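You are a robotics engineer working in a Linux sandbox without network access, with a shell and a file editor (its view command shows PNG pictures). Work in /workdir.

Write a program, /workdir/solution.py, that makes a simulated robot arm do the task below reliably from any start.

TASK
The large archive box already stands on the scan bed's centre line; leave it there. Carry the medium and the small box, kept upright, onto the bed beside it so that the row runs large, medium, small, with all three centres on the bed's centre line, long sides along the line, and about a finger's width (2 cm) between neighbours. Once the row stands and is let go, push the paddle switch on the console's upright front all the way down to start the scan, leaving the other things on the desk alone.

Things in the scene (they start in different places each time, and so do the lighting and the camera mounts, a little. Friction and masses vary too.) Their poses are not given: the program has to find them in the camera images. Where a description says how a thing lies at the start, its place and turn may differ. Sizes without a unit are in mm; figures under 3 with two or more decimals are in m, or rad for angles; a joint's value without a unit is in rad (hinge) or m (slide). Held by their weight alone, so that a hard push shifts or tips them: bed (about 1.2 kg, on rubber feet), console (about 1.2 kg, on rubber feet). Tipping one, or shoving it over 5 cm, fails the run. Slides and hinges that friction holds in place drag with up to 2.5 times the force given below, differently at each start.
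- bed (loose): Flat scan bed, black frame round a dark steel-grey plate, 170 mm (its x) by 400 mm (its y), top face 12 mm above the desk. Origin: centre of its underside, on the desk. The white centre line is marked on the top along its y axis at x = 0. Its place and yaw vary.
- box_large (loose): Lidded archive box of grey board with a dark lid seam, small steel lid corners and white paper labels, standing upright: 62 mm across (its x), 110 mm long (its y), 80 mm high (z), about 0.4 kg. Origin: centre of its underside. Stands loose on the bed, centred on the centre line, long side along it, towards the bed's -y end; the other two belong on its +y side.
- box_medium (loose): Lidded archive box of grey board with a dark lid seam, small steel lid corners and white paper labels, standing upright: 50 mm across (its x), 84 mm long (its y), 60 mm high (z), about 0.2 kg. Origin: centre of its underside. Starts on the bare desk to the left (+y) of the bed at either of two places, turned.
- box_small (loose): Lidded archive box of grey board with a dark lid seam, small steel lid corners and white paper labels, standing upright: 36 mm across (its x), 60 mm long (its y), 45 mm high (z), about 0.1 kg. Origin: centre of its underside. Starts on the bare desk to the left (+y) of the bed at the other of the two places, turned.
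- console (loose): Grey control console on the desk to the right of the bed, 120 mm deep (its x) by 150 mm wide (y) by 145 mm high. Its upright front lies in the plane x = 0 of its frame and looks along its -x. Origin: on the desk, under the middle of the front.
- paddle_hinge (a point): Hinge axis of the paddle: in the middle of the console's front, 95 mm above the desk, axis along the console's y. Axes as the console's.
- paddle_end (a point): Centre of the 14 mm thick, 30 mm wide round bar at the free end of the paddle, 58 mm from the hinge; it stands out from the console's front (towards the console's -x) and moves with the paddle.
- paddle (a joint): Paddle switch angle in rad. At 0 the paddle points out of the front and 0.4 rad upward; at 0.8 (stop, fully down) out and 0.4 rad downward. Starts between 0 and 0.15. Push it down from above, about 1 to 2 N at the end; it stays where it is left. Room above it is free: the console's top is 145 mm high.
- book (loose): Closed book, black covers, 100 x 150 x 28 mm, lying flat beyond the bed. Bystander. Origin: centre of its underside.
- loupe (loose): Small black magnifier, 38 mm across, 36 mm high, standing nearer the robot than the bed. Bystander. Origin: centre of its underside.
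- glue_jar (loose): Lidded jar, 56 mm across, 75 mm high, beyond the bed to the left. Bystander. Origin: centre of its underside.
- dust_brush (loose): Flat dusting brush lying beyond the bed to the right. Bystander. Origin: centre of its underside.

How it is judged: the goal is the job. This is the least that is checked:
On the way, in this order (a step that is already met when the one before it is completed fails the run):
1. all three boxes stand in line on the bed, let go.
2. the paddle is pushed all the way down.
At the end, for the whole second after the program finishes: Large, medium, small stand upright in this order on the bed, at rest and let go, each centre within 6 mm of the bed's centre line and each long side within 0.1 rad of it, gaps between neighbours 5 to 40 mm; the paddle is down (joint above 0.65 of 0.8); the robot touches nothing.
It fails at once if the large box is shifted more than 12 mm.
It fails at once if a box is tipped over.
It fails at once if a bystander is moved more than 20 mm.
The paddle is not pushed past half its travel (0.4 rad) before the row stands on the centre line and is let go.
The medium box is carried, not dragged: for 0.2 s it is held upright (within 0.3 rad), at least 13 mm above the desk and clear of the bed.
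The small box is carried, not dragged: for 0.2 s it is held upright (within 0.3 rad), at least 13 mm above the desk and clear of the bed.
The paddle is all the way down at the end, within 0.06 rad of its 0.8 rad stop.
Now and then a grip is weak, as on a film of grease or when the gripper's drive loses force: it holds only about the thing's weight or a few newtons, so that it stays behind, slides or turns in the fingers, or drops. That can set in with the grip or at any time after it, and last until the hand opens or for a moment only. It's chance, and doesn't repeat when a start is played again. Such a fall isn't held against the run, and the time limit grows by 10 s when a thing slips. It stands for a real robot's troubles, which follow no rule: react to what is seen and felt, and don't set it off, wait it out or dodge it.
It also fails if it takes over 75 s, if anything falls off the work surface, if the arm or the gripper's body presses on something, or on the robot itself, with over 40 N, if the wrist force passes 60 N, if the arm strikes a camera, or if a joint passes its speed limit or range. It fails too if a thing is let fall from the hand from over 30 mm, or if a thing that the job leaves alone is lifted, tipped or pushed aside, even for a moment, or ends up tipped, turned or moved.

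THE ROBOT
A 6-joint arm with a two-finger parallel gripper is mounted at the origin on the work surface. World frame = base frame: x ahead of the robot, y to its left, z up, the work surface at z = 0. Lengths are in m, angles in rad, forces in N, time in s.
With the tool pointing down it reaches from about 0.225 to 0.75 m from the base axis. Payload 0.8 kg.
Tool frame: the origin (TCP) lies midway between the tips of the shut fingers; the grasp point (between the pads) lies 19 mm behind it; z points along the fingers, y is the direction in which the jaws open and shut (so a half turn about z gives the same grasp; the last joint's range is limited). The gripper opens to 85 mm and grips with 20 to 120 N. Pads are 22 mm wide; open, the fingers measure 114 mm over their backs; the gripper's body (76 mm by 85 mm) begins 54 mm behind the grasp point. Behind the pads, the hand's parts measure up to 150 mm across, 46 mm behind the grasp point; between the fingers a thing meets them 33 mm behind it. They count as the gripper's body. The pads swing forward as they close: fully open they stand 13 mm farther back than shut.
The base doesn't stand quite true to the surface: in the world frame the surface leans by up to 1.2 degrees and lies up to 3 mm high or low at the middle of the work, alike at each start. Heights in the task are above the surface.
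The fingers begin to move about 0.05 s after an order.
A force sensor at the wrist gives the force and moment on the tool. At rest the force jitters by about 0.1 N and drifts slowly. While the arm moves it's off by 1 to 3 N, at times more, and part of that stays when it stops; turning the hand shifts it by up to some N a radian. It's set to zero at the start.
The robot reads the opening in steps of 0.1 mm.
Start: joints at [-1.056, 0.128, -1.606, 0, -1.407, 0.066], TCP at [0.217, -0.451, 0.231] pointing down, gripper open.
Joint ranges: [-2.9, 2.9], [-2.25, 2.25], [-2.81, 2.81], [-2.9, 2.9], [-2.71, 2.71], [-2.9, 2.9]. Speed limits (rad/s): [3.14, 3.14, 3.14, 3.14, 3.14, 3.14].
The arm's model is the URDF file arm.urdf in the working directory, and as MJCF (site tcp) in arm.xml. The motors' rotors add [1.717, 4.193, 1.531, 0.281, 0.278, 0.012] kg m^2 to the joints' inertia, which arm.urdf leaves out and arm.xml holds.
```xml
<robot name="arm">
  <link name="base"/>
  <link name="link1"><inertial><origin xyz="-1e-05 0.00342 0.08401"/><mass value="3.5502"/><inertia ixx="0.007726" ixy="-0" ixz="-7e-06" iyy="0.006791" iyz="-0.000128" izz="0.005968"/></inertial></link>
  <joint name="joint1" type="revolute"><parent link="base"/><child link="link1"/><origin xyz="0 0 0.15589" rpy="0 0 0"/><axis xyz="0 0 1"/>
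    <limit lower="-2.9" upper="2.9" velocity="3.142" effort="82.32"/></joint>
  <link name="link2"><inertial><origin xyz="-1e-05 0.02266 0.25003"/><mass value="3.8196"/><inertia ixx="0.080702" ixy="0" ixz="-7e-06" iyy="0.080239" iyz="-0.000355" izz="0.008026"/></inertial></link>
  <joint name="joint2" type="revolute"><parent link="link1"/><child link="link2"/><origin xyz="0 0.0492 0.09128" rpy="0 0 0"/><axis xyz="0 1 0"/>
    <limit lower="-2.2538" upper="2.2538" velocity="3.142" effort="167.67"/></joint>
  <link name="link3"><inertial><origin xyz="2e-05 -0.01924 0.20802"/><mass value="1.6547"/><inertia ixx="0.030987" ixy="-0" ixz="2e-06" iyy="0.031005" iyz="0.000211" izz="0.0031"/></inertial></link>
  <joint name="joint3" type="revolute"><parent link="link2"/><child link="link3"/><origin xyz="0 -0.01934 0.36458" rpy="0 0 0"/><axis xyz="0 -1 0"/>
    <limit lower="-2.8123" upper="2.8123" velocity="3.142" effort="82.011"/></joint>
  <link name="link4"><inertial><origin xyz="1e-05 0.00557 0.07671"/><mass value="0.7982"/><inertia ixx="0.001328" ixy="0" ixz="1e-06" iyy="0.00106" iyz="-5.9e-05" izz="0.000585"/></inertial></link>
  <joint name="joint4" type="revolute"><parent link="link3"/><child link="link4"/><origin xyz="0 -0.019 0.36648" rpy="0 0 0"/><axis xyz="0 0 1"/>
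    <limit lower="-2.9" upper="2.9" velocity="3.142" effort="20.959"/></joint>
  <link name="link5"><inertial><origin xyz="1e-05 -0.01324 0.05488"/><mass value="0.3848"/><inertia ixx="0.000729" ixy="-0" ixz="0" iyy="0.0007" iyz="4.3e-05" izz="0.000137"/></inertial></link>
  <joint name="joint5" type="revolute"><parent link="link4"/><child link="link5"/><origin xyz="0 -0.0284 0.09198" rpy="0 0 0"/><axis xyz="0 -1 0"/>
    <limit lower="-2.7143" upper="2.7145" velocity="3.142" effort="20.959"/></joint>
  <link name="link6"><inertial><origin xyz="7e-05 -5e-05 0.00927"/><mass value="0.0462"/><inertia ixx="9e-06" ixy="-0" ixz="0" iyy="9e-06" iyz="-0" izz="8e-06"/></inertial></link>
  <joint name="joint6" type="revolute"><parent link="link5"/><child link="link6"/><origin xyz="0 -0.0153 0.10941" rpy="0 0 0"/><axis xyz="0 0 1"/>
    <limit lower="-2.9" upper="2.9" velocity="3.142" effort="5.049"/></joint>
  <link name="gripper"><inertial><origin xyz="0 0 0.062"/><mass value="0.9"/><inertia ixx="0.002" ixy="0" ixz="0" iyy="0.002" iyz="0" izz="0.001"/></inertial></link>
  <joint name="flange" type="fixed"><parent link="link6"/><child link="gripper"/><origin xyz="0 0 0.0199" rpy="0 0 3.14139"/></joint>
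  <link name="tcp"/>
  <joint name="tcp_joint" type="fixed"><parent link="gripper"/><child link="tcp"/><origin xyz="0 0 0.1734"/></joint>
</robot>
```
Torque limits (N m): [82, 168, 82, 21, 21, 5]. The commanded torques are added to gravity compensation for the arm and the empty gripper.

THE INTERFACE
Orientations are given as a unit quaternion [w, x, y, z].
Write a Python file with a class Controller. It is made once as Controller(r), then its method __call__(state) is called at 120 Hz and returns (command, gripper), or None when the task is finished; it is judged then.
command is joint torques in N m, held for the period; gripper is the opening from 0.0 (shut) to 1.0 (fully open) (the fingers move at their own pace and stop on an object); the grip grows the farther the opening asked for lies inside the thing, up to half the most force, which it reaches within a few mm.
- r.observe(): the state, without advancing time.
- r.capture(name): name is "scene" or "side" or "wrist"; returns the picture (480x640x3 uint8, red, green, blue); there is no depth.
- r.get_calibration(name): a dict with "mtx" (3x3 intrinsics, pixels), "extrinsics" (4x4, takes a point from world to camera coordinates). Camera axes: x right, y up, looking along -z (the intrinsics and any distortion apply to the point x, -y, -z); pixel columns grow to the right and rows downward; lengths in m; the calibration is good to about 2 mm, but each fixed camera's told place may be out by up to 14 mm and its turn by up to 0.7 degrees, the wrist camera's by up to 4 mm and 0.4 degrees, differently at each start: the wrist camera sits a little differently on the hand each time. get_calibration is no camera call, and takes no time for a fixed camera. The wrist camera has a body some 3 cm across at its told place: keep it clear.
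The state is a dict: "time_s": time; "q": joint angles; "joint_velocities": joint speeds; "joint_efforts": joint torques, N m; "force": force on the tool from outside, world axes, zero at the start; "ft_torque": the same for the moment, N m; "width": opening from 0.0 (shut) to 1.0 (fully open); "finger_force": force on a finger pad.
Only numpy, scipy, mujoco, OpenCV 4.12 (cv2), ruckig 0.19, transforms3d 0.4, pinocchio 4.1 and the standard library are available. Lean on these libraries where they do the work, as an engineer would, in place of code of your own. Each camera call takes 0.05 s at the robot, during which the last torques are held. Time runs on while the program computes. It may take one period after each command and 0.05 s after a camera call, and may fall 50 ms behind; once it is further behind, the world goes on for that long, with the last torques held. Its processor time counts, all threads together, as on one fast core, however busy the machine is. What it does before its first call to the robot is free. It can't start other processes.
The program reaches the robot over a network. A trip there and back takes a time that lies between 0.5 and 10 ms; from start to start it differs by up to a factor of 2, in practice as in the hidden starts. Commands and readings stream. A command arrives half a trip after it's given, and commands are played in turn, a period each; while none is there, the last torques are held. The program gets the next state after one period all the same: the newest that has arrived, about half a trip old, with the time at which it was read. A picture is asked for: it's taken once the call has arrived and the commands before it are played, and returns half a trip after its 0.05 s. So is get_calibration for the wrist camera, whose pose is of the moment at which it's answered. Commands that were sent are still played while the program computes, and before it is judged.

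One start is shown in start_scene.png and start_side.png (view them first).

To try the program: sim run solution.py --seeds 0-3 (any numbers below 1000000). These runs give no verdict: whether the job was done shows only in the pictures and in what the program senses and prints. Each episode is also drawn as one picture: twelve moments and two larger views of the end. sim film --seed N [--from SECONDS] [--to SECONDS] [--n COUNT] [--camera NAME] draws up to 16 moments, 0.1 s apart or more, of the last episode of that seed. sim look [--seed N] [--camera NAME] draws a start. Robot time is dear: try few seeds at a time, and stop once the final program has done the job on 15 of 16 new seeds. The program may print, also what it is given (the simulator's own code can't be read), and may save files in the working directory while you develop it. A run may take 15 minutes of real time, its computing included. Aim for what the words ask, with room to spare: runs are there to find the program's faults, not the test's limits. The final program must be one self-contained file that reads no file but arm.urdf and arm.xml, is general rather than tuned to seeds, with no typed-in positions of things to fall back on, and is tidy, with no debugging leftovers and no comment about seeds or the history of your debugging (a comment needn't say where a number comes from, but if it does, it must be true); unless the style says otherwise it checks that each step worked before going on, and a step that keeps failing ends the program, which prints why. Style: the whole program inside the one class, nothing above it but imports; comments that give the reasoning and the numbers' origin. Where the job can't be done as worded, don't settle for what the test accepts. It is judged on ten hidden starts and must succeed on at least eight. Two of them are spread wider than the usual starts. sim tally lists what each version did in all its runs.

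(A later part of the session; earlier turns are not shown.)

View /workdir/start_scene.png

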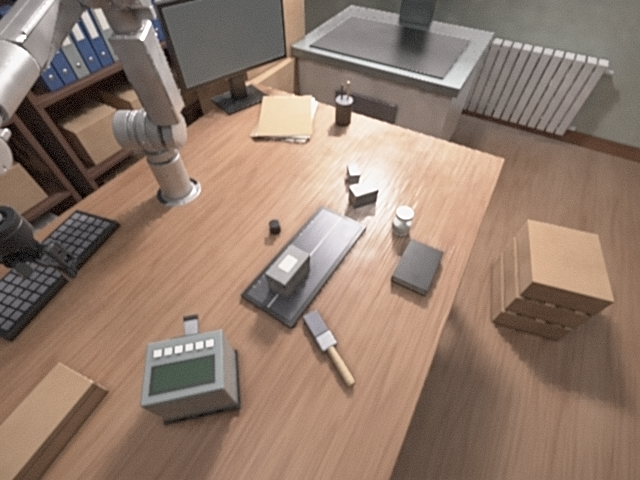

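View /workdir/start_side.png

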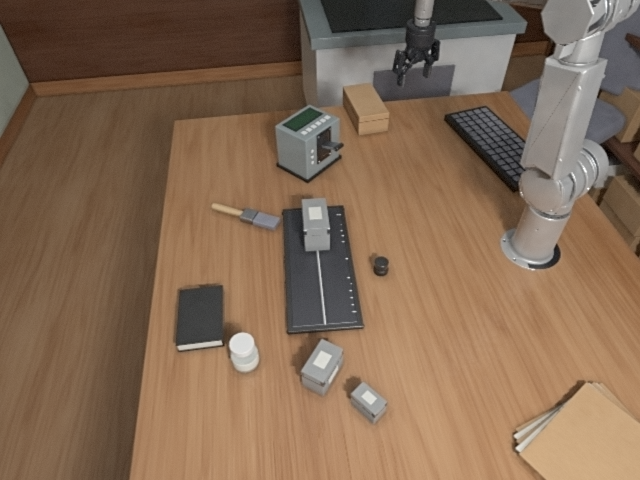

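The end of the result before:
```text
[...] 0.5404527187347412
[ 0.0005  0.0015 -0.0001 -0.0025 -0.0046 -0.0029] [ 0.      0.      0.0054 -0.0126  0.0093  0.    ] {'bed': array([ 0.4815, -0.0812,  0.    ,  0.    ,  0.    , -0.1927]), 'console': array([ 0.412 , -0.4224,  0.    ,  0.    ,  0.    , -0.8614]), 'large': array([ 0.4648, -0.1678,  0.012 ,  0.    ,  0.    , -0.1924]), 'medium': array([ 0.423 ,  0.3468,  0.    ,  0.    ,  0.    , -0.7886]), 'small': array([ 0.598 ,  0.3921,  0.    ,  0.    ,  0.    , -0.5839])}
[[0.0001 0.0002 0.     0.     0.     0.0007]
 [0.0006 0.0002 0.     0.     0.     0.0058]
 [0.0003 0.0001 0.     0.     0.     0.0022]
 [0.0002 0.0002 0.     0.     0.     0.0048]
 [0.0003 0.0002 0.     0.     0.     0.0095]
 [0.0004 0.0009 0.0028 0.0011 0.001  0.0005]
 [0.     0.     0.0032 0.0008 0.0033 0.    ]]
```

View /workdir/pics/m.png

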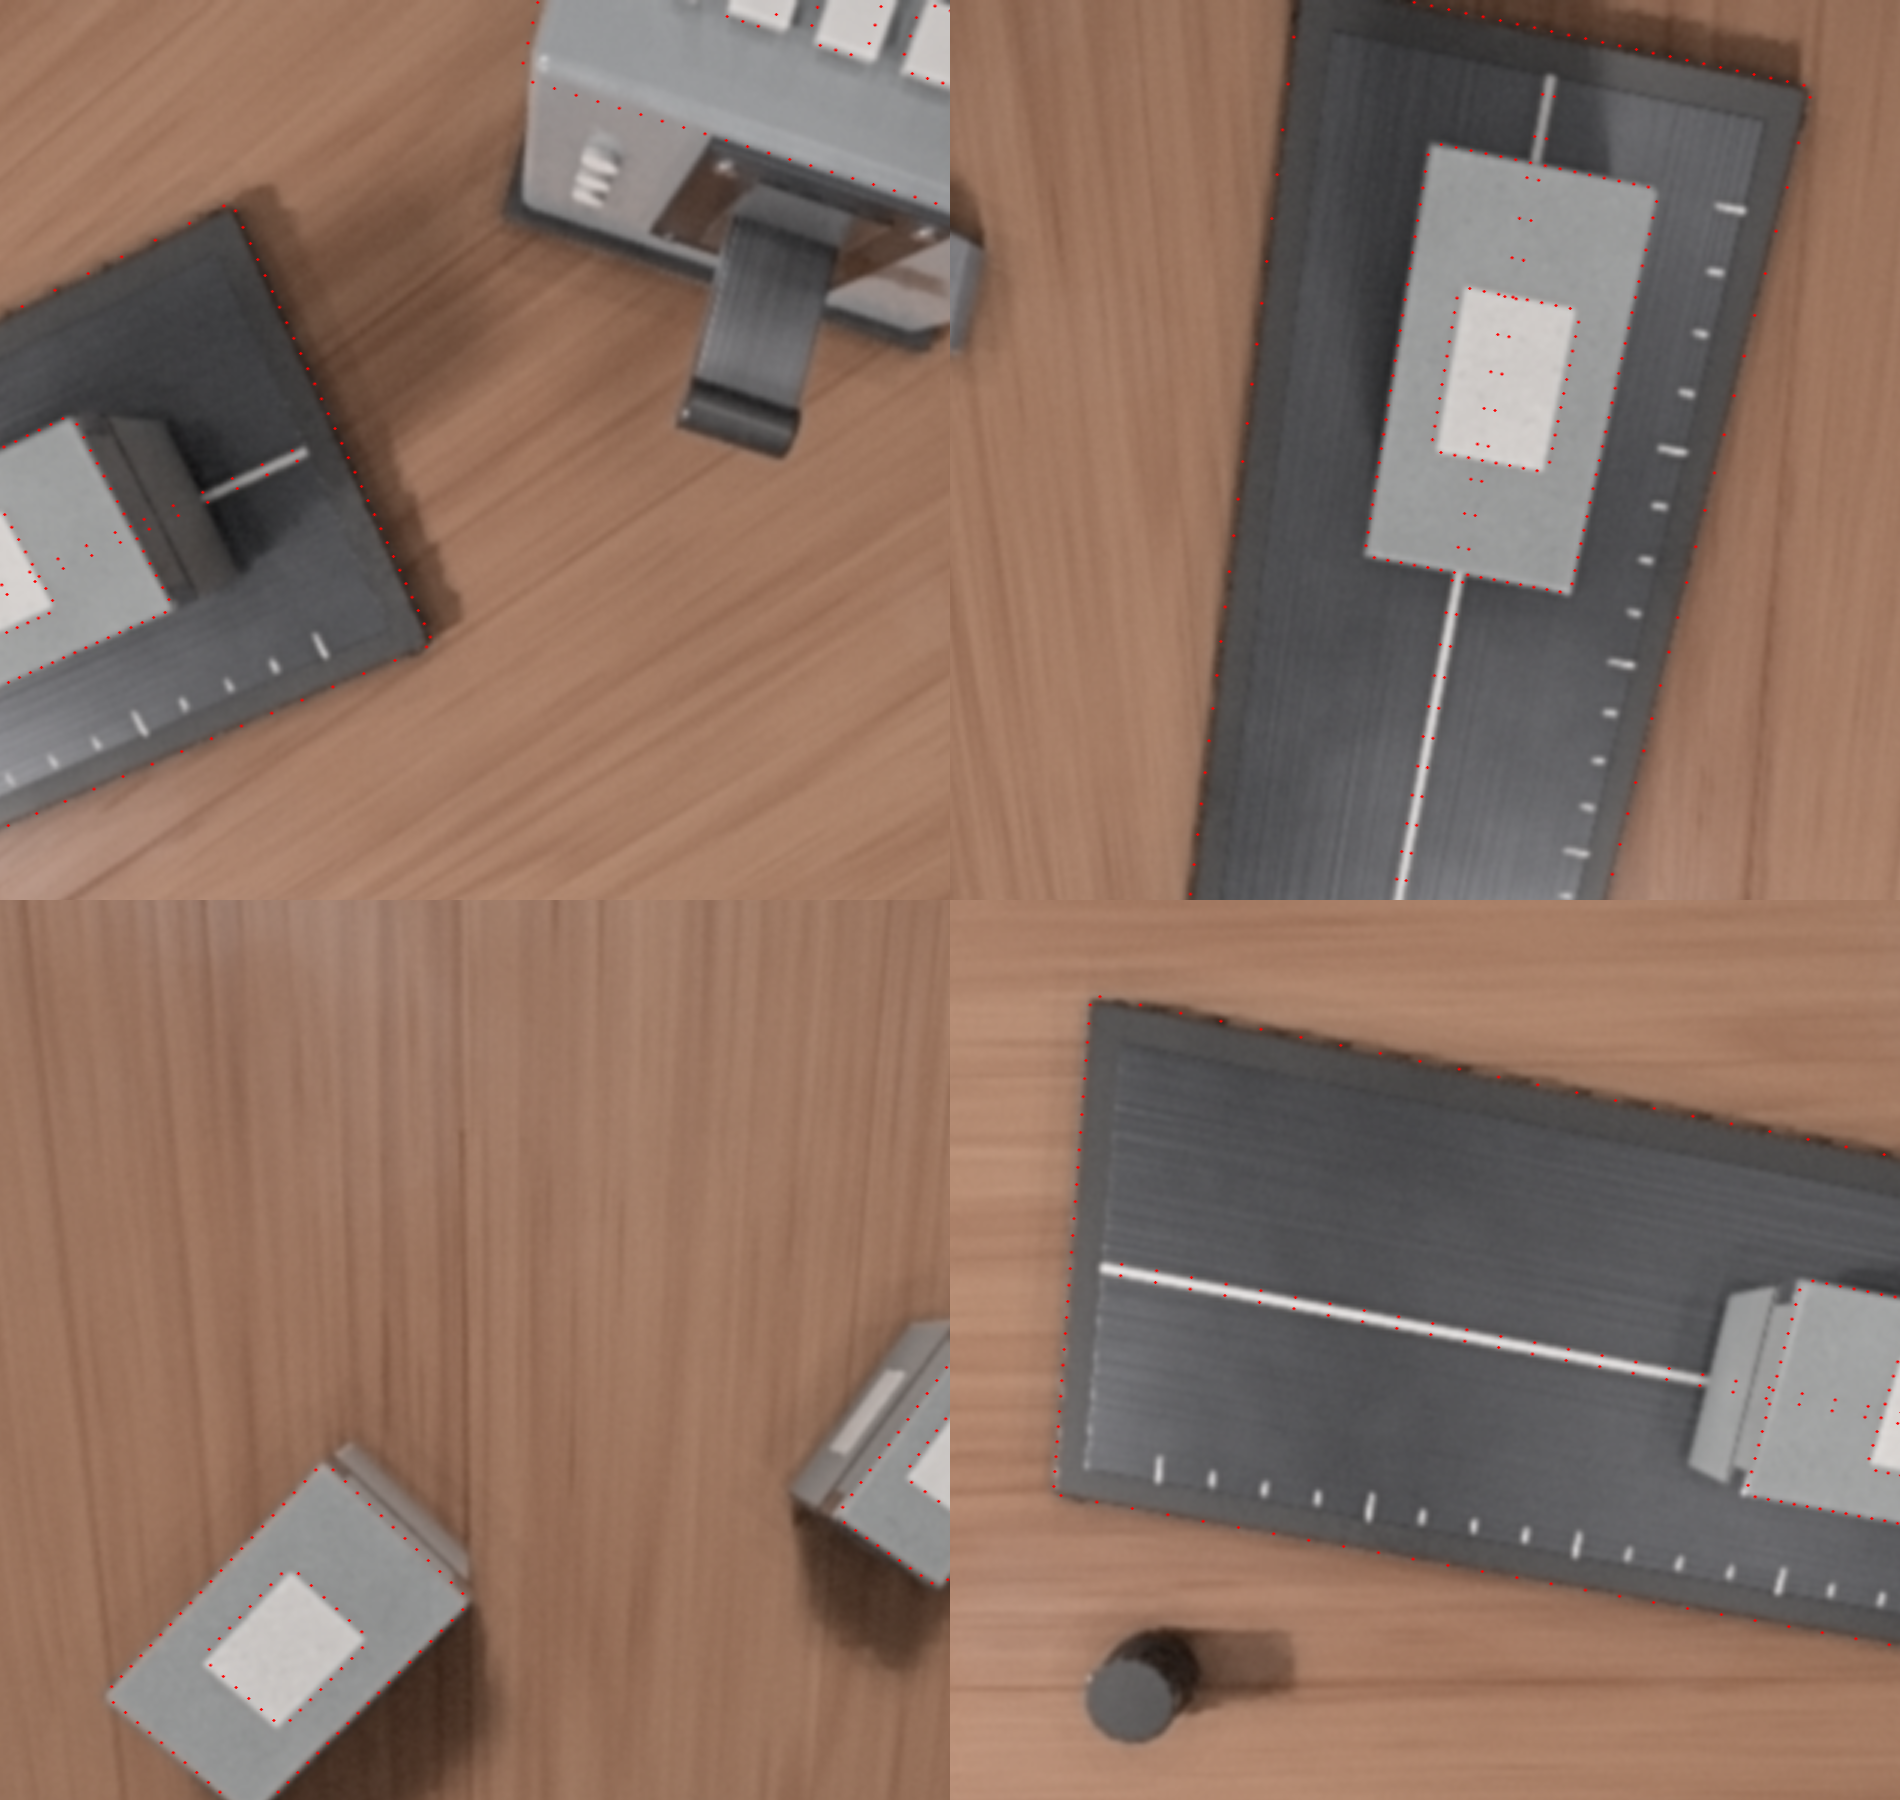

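```bash
cd /workdir; python - <<'E'
v=open('dev/vis.py').read()
body='''
import pickle, mujoco, os
from ruckig import Ruckig, InputParameter, Trajectory
class Controller(Vis):
    def __init__(s,r):
        super().__init__()
        s.r=r; np.set_printoptions(precision=4,suppress=True,linewidth=150)
        s.m=mujoco.MjModel.from_xml_path('arm.xml'); s.d=mujoco.MjData(s.m); s.m.opt.gravity[:]=0
        s.st=r.observe(); s.qd=s.st['q'].copy(); s.vd=np.zeros(6); s.ad=np.zeros(6); s.I=np.zeros(6); s.g=1.0
        s.log=[]; s.views=[]
        s.gen=s.run()
    def fk(s,q):
        s.d.qpos[:]=q; mujoco.mj_kinematics(s.m,s.d); mujoco.mj_comPos(s.m,s.d)
        return s.d.site_xpos[0].copy(), s.d.site_xmat[0].reshape(3,3).copy()
    def R(s,yaw,pitch): return Rotation.from_euler('xyz',[np.pi,-pitch,yaw]).as_matrix()
    def ik(s,x,q):
        q=q.copy(); J=np.zeros((6,6)); Rd=s.R(*x[3:])
        for i in range(5):
            p,R=s.fk(q); e=np.r_[x[:3]-p, Rotation.from_matrix(Rd@R.T).as_rotvec()]
            if np.abs(e).max()<1e-8: break
            mujoco.mj_jacSite(s.m,s.d,J[:3],J[3:],0); q+=np.linalg.solve(J,e)
        return q
    def move(s,x,v=.5):
        inp=InputParameter(5); inp.current_position=list(s.x); inp.target_position=list(x)
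        inp.max_velocity=[v,v,v,1.8,1]; inp.max_acceleration=[1.2,1.2,1.2,5,3]; inp.max_jerk=[8,8,8,30,20]
        from ruckig import Synchronization; inp.synchronization=Synchronization.Phase
        tr=Trajectory(5); Ruckig(5).calculate(inp,tr); dt=1/120
        for t in np.arange(dt,tr.duration+3*dt,dt):
            s.x=np.array(tr.at_time(min(t,tr.duration))[0]); q=s.ik(s.x,s.qd); vv=(q-s.qd)/dt; s.ad=(vv-s.vd)/dt; s.vd=vv; s.qd=q
            yield
        s.ad=np.zeros(6); s.vd=np.zeros(6)
    def wait(s,t):
        for i in range(int(t*120)): yield
    def snap(s,n='wrist'):
        q0=s.st['q']; im=s.r.capture(n); c=s.r.get_calibration(n)
        s.views.append(dict(name=n,im=im,cal=c,q=q0,t=s.st['time_s']))
        return s.mkview(s.views[-1])
    def look(s,p,yaw,pitch,d):
        x=np.r_[np.array(p)-s.R(yaw,pitch)@[.072,.016,d-.142],yaw,pitch]
        yield from s.move(x); yield from s.wait(.2); return s.snap()
    def run(s):
        p,R=s.fk(s.qd); y0=np.arctan2(R[1,0],R[0,0]); s.x=np.r_[p,y0,0]; s.qd=s.ik(s.x,s.qd)
        yield
        side=s.snap('side'); s.snap('scene')
        b=s.search(side,'bed',(.5,0),.3,0,np.arange(-.8,.8,.03),.004)[1]
        c=s.search(side,'console',(.45,-.35),.25,0,np.arange(-3.14,3.14,.1),.003)[1]
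        print(b,c); C=s.frame(c); H=np.pi/2
        yield from s.look((C@[.03,0,.145,1])[:3],c[5],0,.25)
        yield from s.look((C@[.0,0,.11,1])[:3],c[5],.6,.27)
        yield from s.look((C@[-.02,0,.11,1])[:3],c[5]+.8,.4,.27)
        yield from s.look([b[0],b[1]-.05,0],-H,.35,.4)
        yield from s.look([b[0],b[1]-.03,0],0,0,.38)
        yield from s.look([b[0],b[1]-.03,0],H,-.25,.38)
        yield from s.look([b[0],b[1]+.24,0],H,.35,.44)
        yield from s.look([b[0],b[1]+.44,0],H,0,.42)
        k=len([f for f in os.listdir('data') if f.startswith('sv')])
        pickle.dump((s.log,s.views),open(f'data/sv{k}.pkl','wb')); print('sv',k)
    def __call__(s,st):
        s.st=st
        try: next(s.gen)
        except StopIteration: return None
        q,v=st['q'],st['joint_velocities']
        s.d.qpos[:]=q; s.d.qvel[:]=s.vd; mujoco.mj_forward(s.m,s.d); M=np.zeros((6,6)); mujoco.mj_fullM(s.m,s.d,M)
        w=22; e=s.qd-2/120*s.vd-q
        s.I+=M@(w**3*0.15*e)/120
        fr=np.array([1.15,2.2,1.23,.32,.32,.063])*np.tanh(s.vd/.01)+np.array([.9,2,.95,.21,.21,.107])*s.vd
        tau=M@(s.ad+w*w*e+1.7*w*(s.vd-1.5/120*s.ad-v))+s.d.qfrc_bias+s.I+fr
        s.log.append(np.r_[st['time_s'],q,v,s.qd,s.vd,s.ad,tau,st['joint_efforts'],st['force'],st['ft_torque'],st['width'],st['finger_force']])
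        return tau,s.g
'''
open('dev/survey2.py','w').write(v+body)
E
sim run dev/survey2.py --seeds 6-7
python -c "
import sys; sys.path.insert(0,'dev')
from plot import *; import pickle
im=[]
for k in (1,2):
  L,V=pickle.load(open(f'data/sv{k}.pkl','rb')); L=np.array(L); im+=[cv2.resize(v['im'][:,:,::-1],(480,360),interpolation=cv2.INTER_AREA) for v in V if v['name']=='wrist']
t=L[:,0]; q,v,qd,vd,ad,tau,eff=[L[:,1+6*i:7+6*i] for i in range(7)]
plot('pics/p.png',t,[('vd',vd),('e123',(qd-2/120*vd-q)[:,:3]),('e456',(qd-2/120*vd-q)[:,3:]),('tau123',tau[:,:3]),('tau456',tau[:,3:]),('F',L[:,43:46])])
cv2.imwrite('pics/m.png',np.vstack([np.hstack(im[i*4:i*4+4]) for i in range(4)]))
"
```

View /workdir/pics/m.png

View /workdir/pics/p.png

```text
seed 6: stopped at 3.34 s: joint 6 passed its speed limit (3.34 s, 0.33 s of it while the program computed)
  peaks (forces smoothed over 0.04 s; joint_speed as a share of its limit): {'wrist_N': 1.45, 'joint_speed': 1.1}
  printed:
    [ 0.465   0.0218  0.      0.      0.     -0.05  ] [ 0.3772 -0.3071  0.      0.      0.     -0.64  ]
seed 7: stopped at 5.08 s: joint 6 passed its speed limit (5.08 s, 0.53 s of it while the program computed)
  peaks (forces smoothed over 0.04 s; joint_speed as a share of its limit): {'wrist_N': 2.09, 'joint_speed': 1.12}
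  printed:
    [ 0.5632 -0.0472  0.      0.      0.     -0.11  ] [ 0.5102 -0.4131  0.      0.      0.     -0.74  ]
seed 6 drawn, picture: /workdir/pics/film_4_6.png
seed 7 drawn, picture: /workdir/pics/film_4_7.png
2 run
Traceback (most recent call last):
  File "<string>", line 6, in <module>
    L,V=pickle.load(open(f'data/sv{k}.pkl','rb')); L=np.array(L); im+=[cv2.resize(v['im'][:,:,::-1],(480,360),interpolation=cv2.INTER_AREA) for v in V if v['name']=='wrist']
                    ~~~~^^^^^^^^^^^^^^^^^^^^^^^^
FileNotFoundError: [Errno 2] No such file or directory: 'data/sv1.pkl'
```

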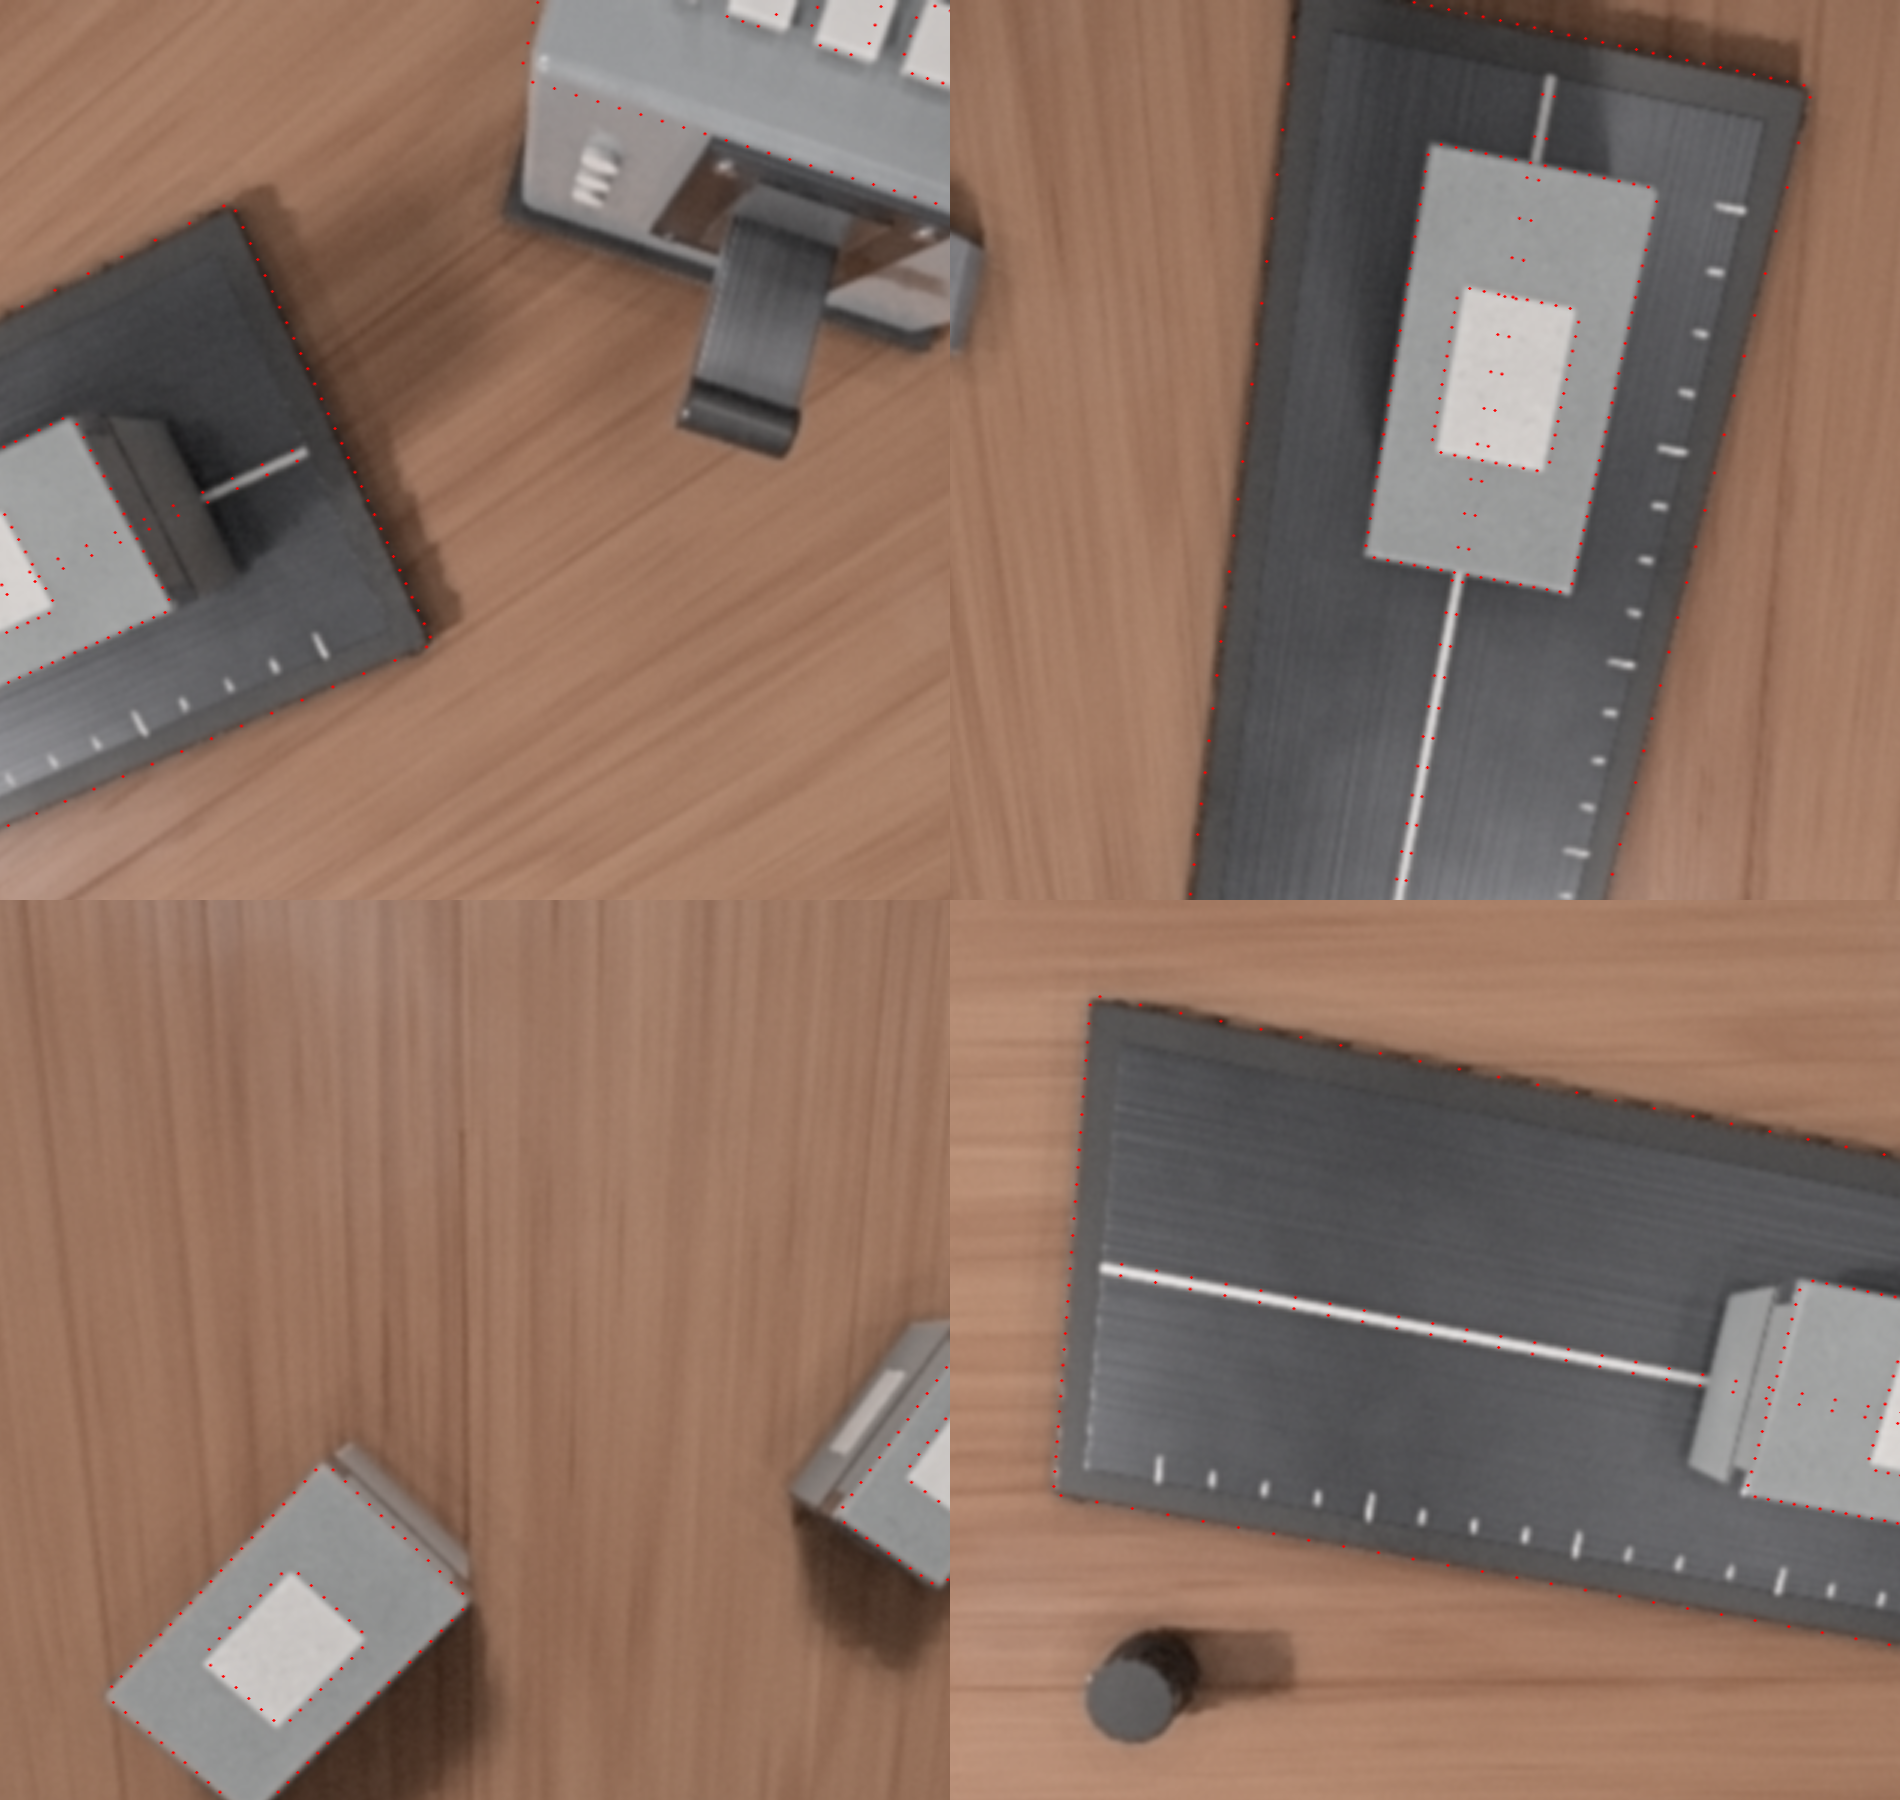

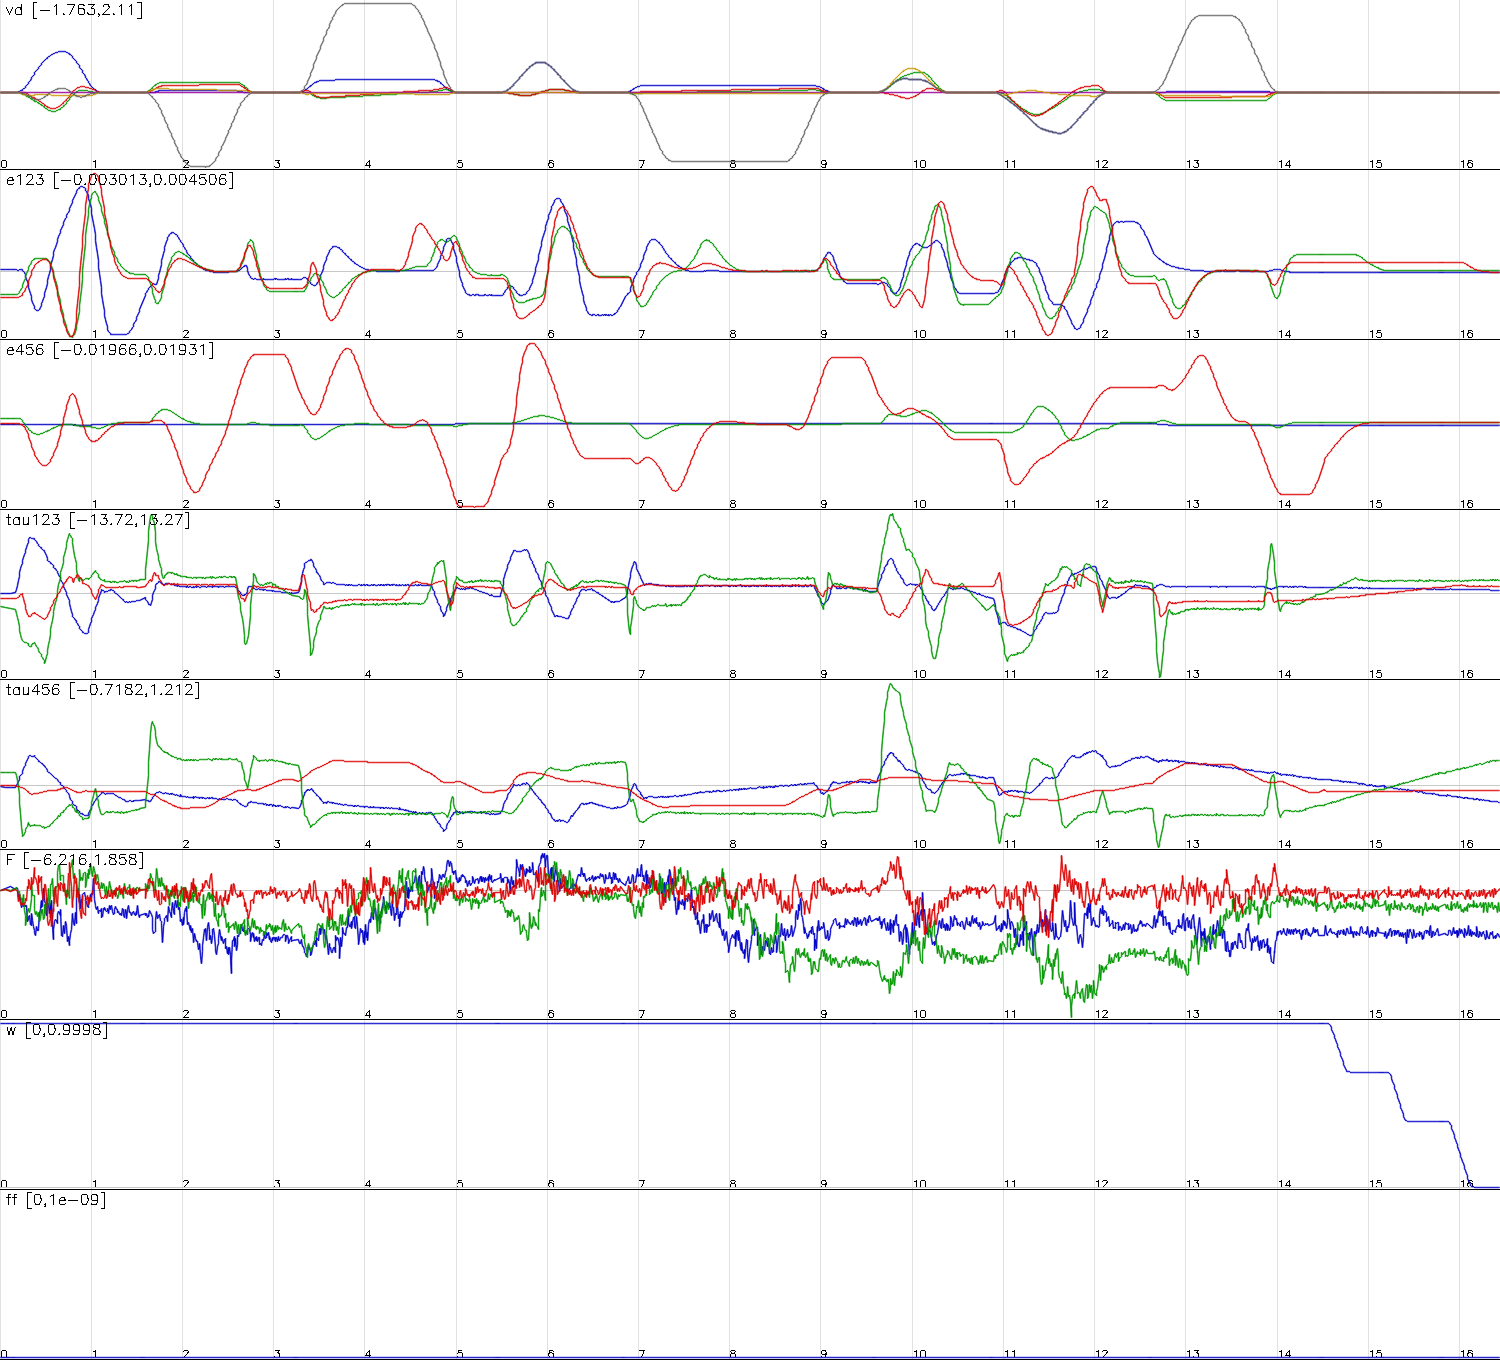

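```bash
cd /workdir; python - <<'E'
t=open('dev/survey2.py').read()
a=t.index("    def move(s,x"); b=t.index("    def wait(s")
t=t[:a]+'''    def move(s,x,v=.5):
        from scipy.interpolate import CubicSpline
        u=np.linspace(0,1,13); X=s.x+u[:,None]*(x-s.x); Q=[s.qd]
        for xx in X[1:]: Q.append(s.ik(xx,Q[-1]))
        sp=CubicSpline(u,Q); dq=np.abs(sp(u,1)).max(0)+1e-9; L=np.linalg.norm(x[:3]-s.x[:3])+1e-9
        inp=InputParameter(1); inp.current_position=[0]; inp.target_position=[1]
        inp.max_velocity=[min(v/L,2/dq.max())]; acc=min(1.2/L,5/dq.max()); inp.max_acceleration=[acc]; inp.max_jerk=[acc*7]
        tr=Trajectory(1); Ruckig(1).calculate(inp,tr); t0=s.st['time_s']
        print(np.array(Q[-1]),x,tr.duration)
        while s.st['time_s']-t0<tr.duration:
            (p,),(vv,),(aa,)=tr.at_time(s.st['time_s']-t0)
            s.qd=sp(p); s.vd=sp(p,1)*vv; s.ad=sp(p,1)*aa+sp(p,2)*vv*vv
            yield
        s.x=x; s.qd=Q[-1]; s.ad=np.zeros(6); s.vd=np.zeros(6)
'''+t[b:]
t=t.replace("e=s.qd-2/120*s.vd-q","e=s.qd-1.5/120*s.vd-q").replace("s.vd-1.5/120*s.ad-v","s.vd-1.5/120*s.ad-v")
open('dev/survey2.py','w').write(t)
E
rm pics/m.png pics/p.png; sim run dev/survey2.py --seeds 6-7
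python -c "
import sys; sys.path.insert(0,'dev')
from plot import *; import pickle
im=[]
for k in (1,2):
  L,V=pickle.load(open(f'data/sv{k}.pkl','rb')); L=np.array(L); im+=[cv2.resize(v['im'][:,:,::-1],(480,360),interpolation=cv2.INTER_AREA) for v in V if v['name']=='wrist']
t=L[:,0]; q,v,qd,vd,ad,tau,eff=[L[:,1+6*i:7+6*i] for i in range(7)]
plot('pics/p.png',t,[('vd',vd),('e123',(qd-1.5/120*vd-q)[:,:3]),('e456',(qd-1.5/120*vd-q)[:,3:]),('tau123',tau[:,:3]),('tau456',tau[:,3:]),('F',L[:,43:46])])
cv2.imwrite('pics/m.png',np.vstack([np.hstack(im[i*4:i*4+4]) for i in range(4)]))
"
```

View /workdir/pics/m.png

View /workdir/pics/p.png

```text
seed 6: stopped at 0.87 s: joint 1 passed its speed limit (0.87 s, 0.65 s of it while the program computed)
  peaks (forces smoothed over 0.04 s; joint_speed as a share of its limit): {'wrist_N': 15.65, 'joint_speed': 1.12}
  printed:
    [ 0.465   0.0218  0.      0.      0.     -0.05  ] [ 0.3772 -0.3071  0.      0.      0.     -0.64  ]
    [-0.5772 -0.0337 -1.7266 -0.     -1.4487  0.063 ] [ 0.3531 -0.2691  0.253  -0.64    0.    ] 1.0257632927810203
seed 7: ran (14.67 s, 0.33 s of it while the program computed)
  peaks (forces smoothed over 0.04 s; joint_speed as a share of its limit): {'wrist_N': 14.99, 'joint_speed': 0.8}
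  printed:
    [ 0.5632 -0.0472  0.      0.      0.     -0.11  ] [ 0.5102 -0.4131  0.      0.      0.     -0.74  ]
    [-0.5973  0.4449 -1.1708 -0.     -1.5259  0.1429] [ 0.49  -0.373  0.253 -0.74   0.   ] 1.1290650881851356
    [-0.4972 -0.1816 -2.1819 -0.2544 -0.5698  0.4173] [ 0.4237 -0.3125  0.175  -0.74    0.6   ] 1.1650969995391205
    [-0.9274  0.0965 -1.7302  0.3705 -1.1144 -1.1183] [ 0.3785 -0.3906  0.1999  0.06    0.4   ] 1.8268833843891956
    [ 0.3245  0.4205 -1.3522 -0.3322 -1.4895  1.9428] [ 0.5792  0.0589  0.2177 -1.5708  0.35  ] 2.5742364840506387
    [-0.0576  0.1117 -1.6097  0.     -1.4202 -0.0574] [ 0.4912 -0.0612  0.238   0.      0.    ] 1.6340055979391641
    [ 0.0334  0.2539 -1.4682 -0.2523 -1.4324 -1.5006] [ 0.5472 -0.0881  0.2484  1.5708 -0.25  ] 1.346668322241849
    [-0.092   0.2705 -1.3965  0.3491 -1.5119 -1.6899] [0.5472 0.023  0.2552 1.5708 0.35  ] 0.8549020920145924
    [ 0.582   0.5012 -1.0394 -0.     -1.6009 -0.9886] [0.5472 0.3208 0.278  1.5708 0.    ] 1.1568967428160284
    sv 1
seed 6 drawn, picture: /workdir/pics/film_6_6.png
seed 7 drawn, picture: /workdir/pics/film_6_7.png
2 run
Traceback (most recent call last):
  File "<string>", line 6, in <module>
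    L,V=pickle.load(open(f'data/sv{k}.pkl','rb')); L=np.array(L); im+=[cv2.resize(v['im'][:,:,::-1],(480,360),interpolation=cv2.INTER_AREA) for v in V if v['name']=='wrist']
                    ~~~~^^^^^^^^^^^^^^^^^^^^^^^^
FileNotFoundError: [Errno 2] No such file or directory: 'data/sv2.pkl'
```

```text
The path /workdir/pics/m.png does not exist. Please provide a valid path.
```

```text
The path /workdir/pics/p.png does not exist. Please provide a valid path.
```

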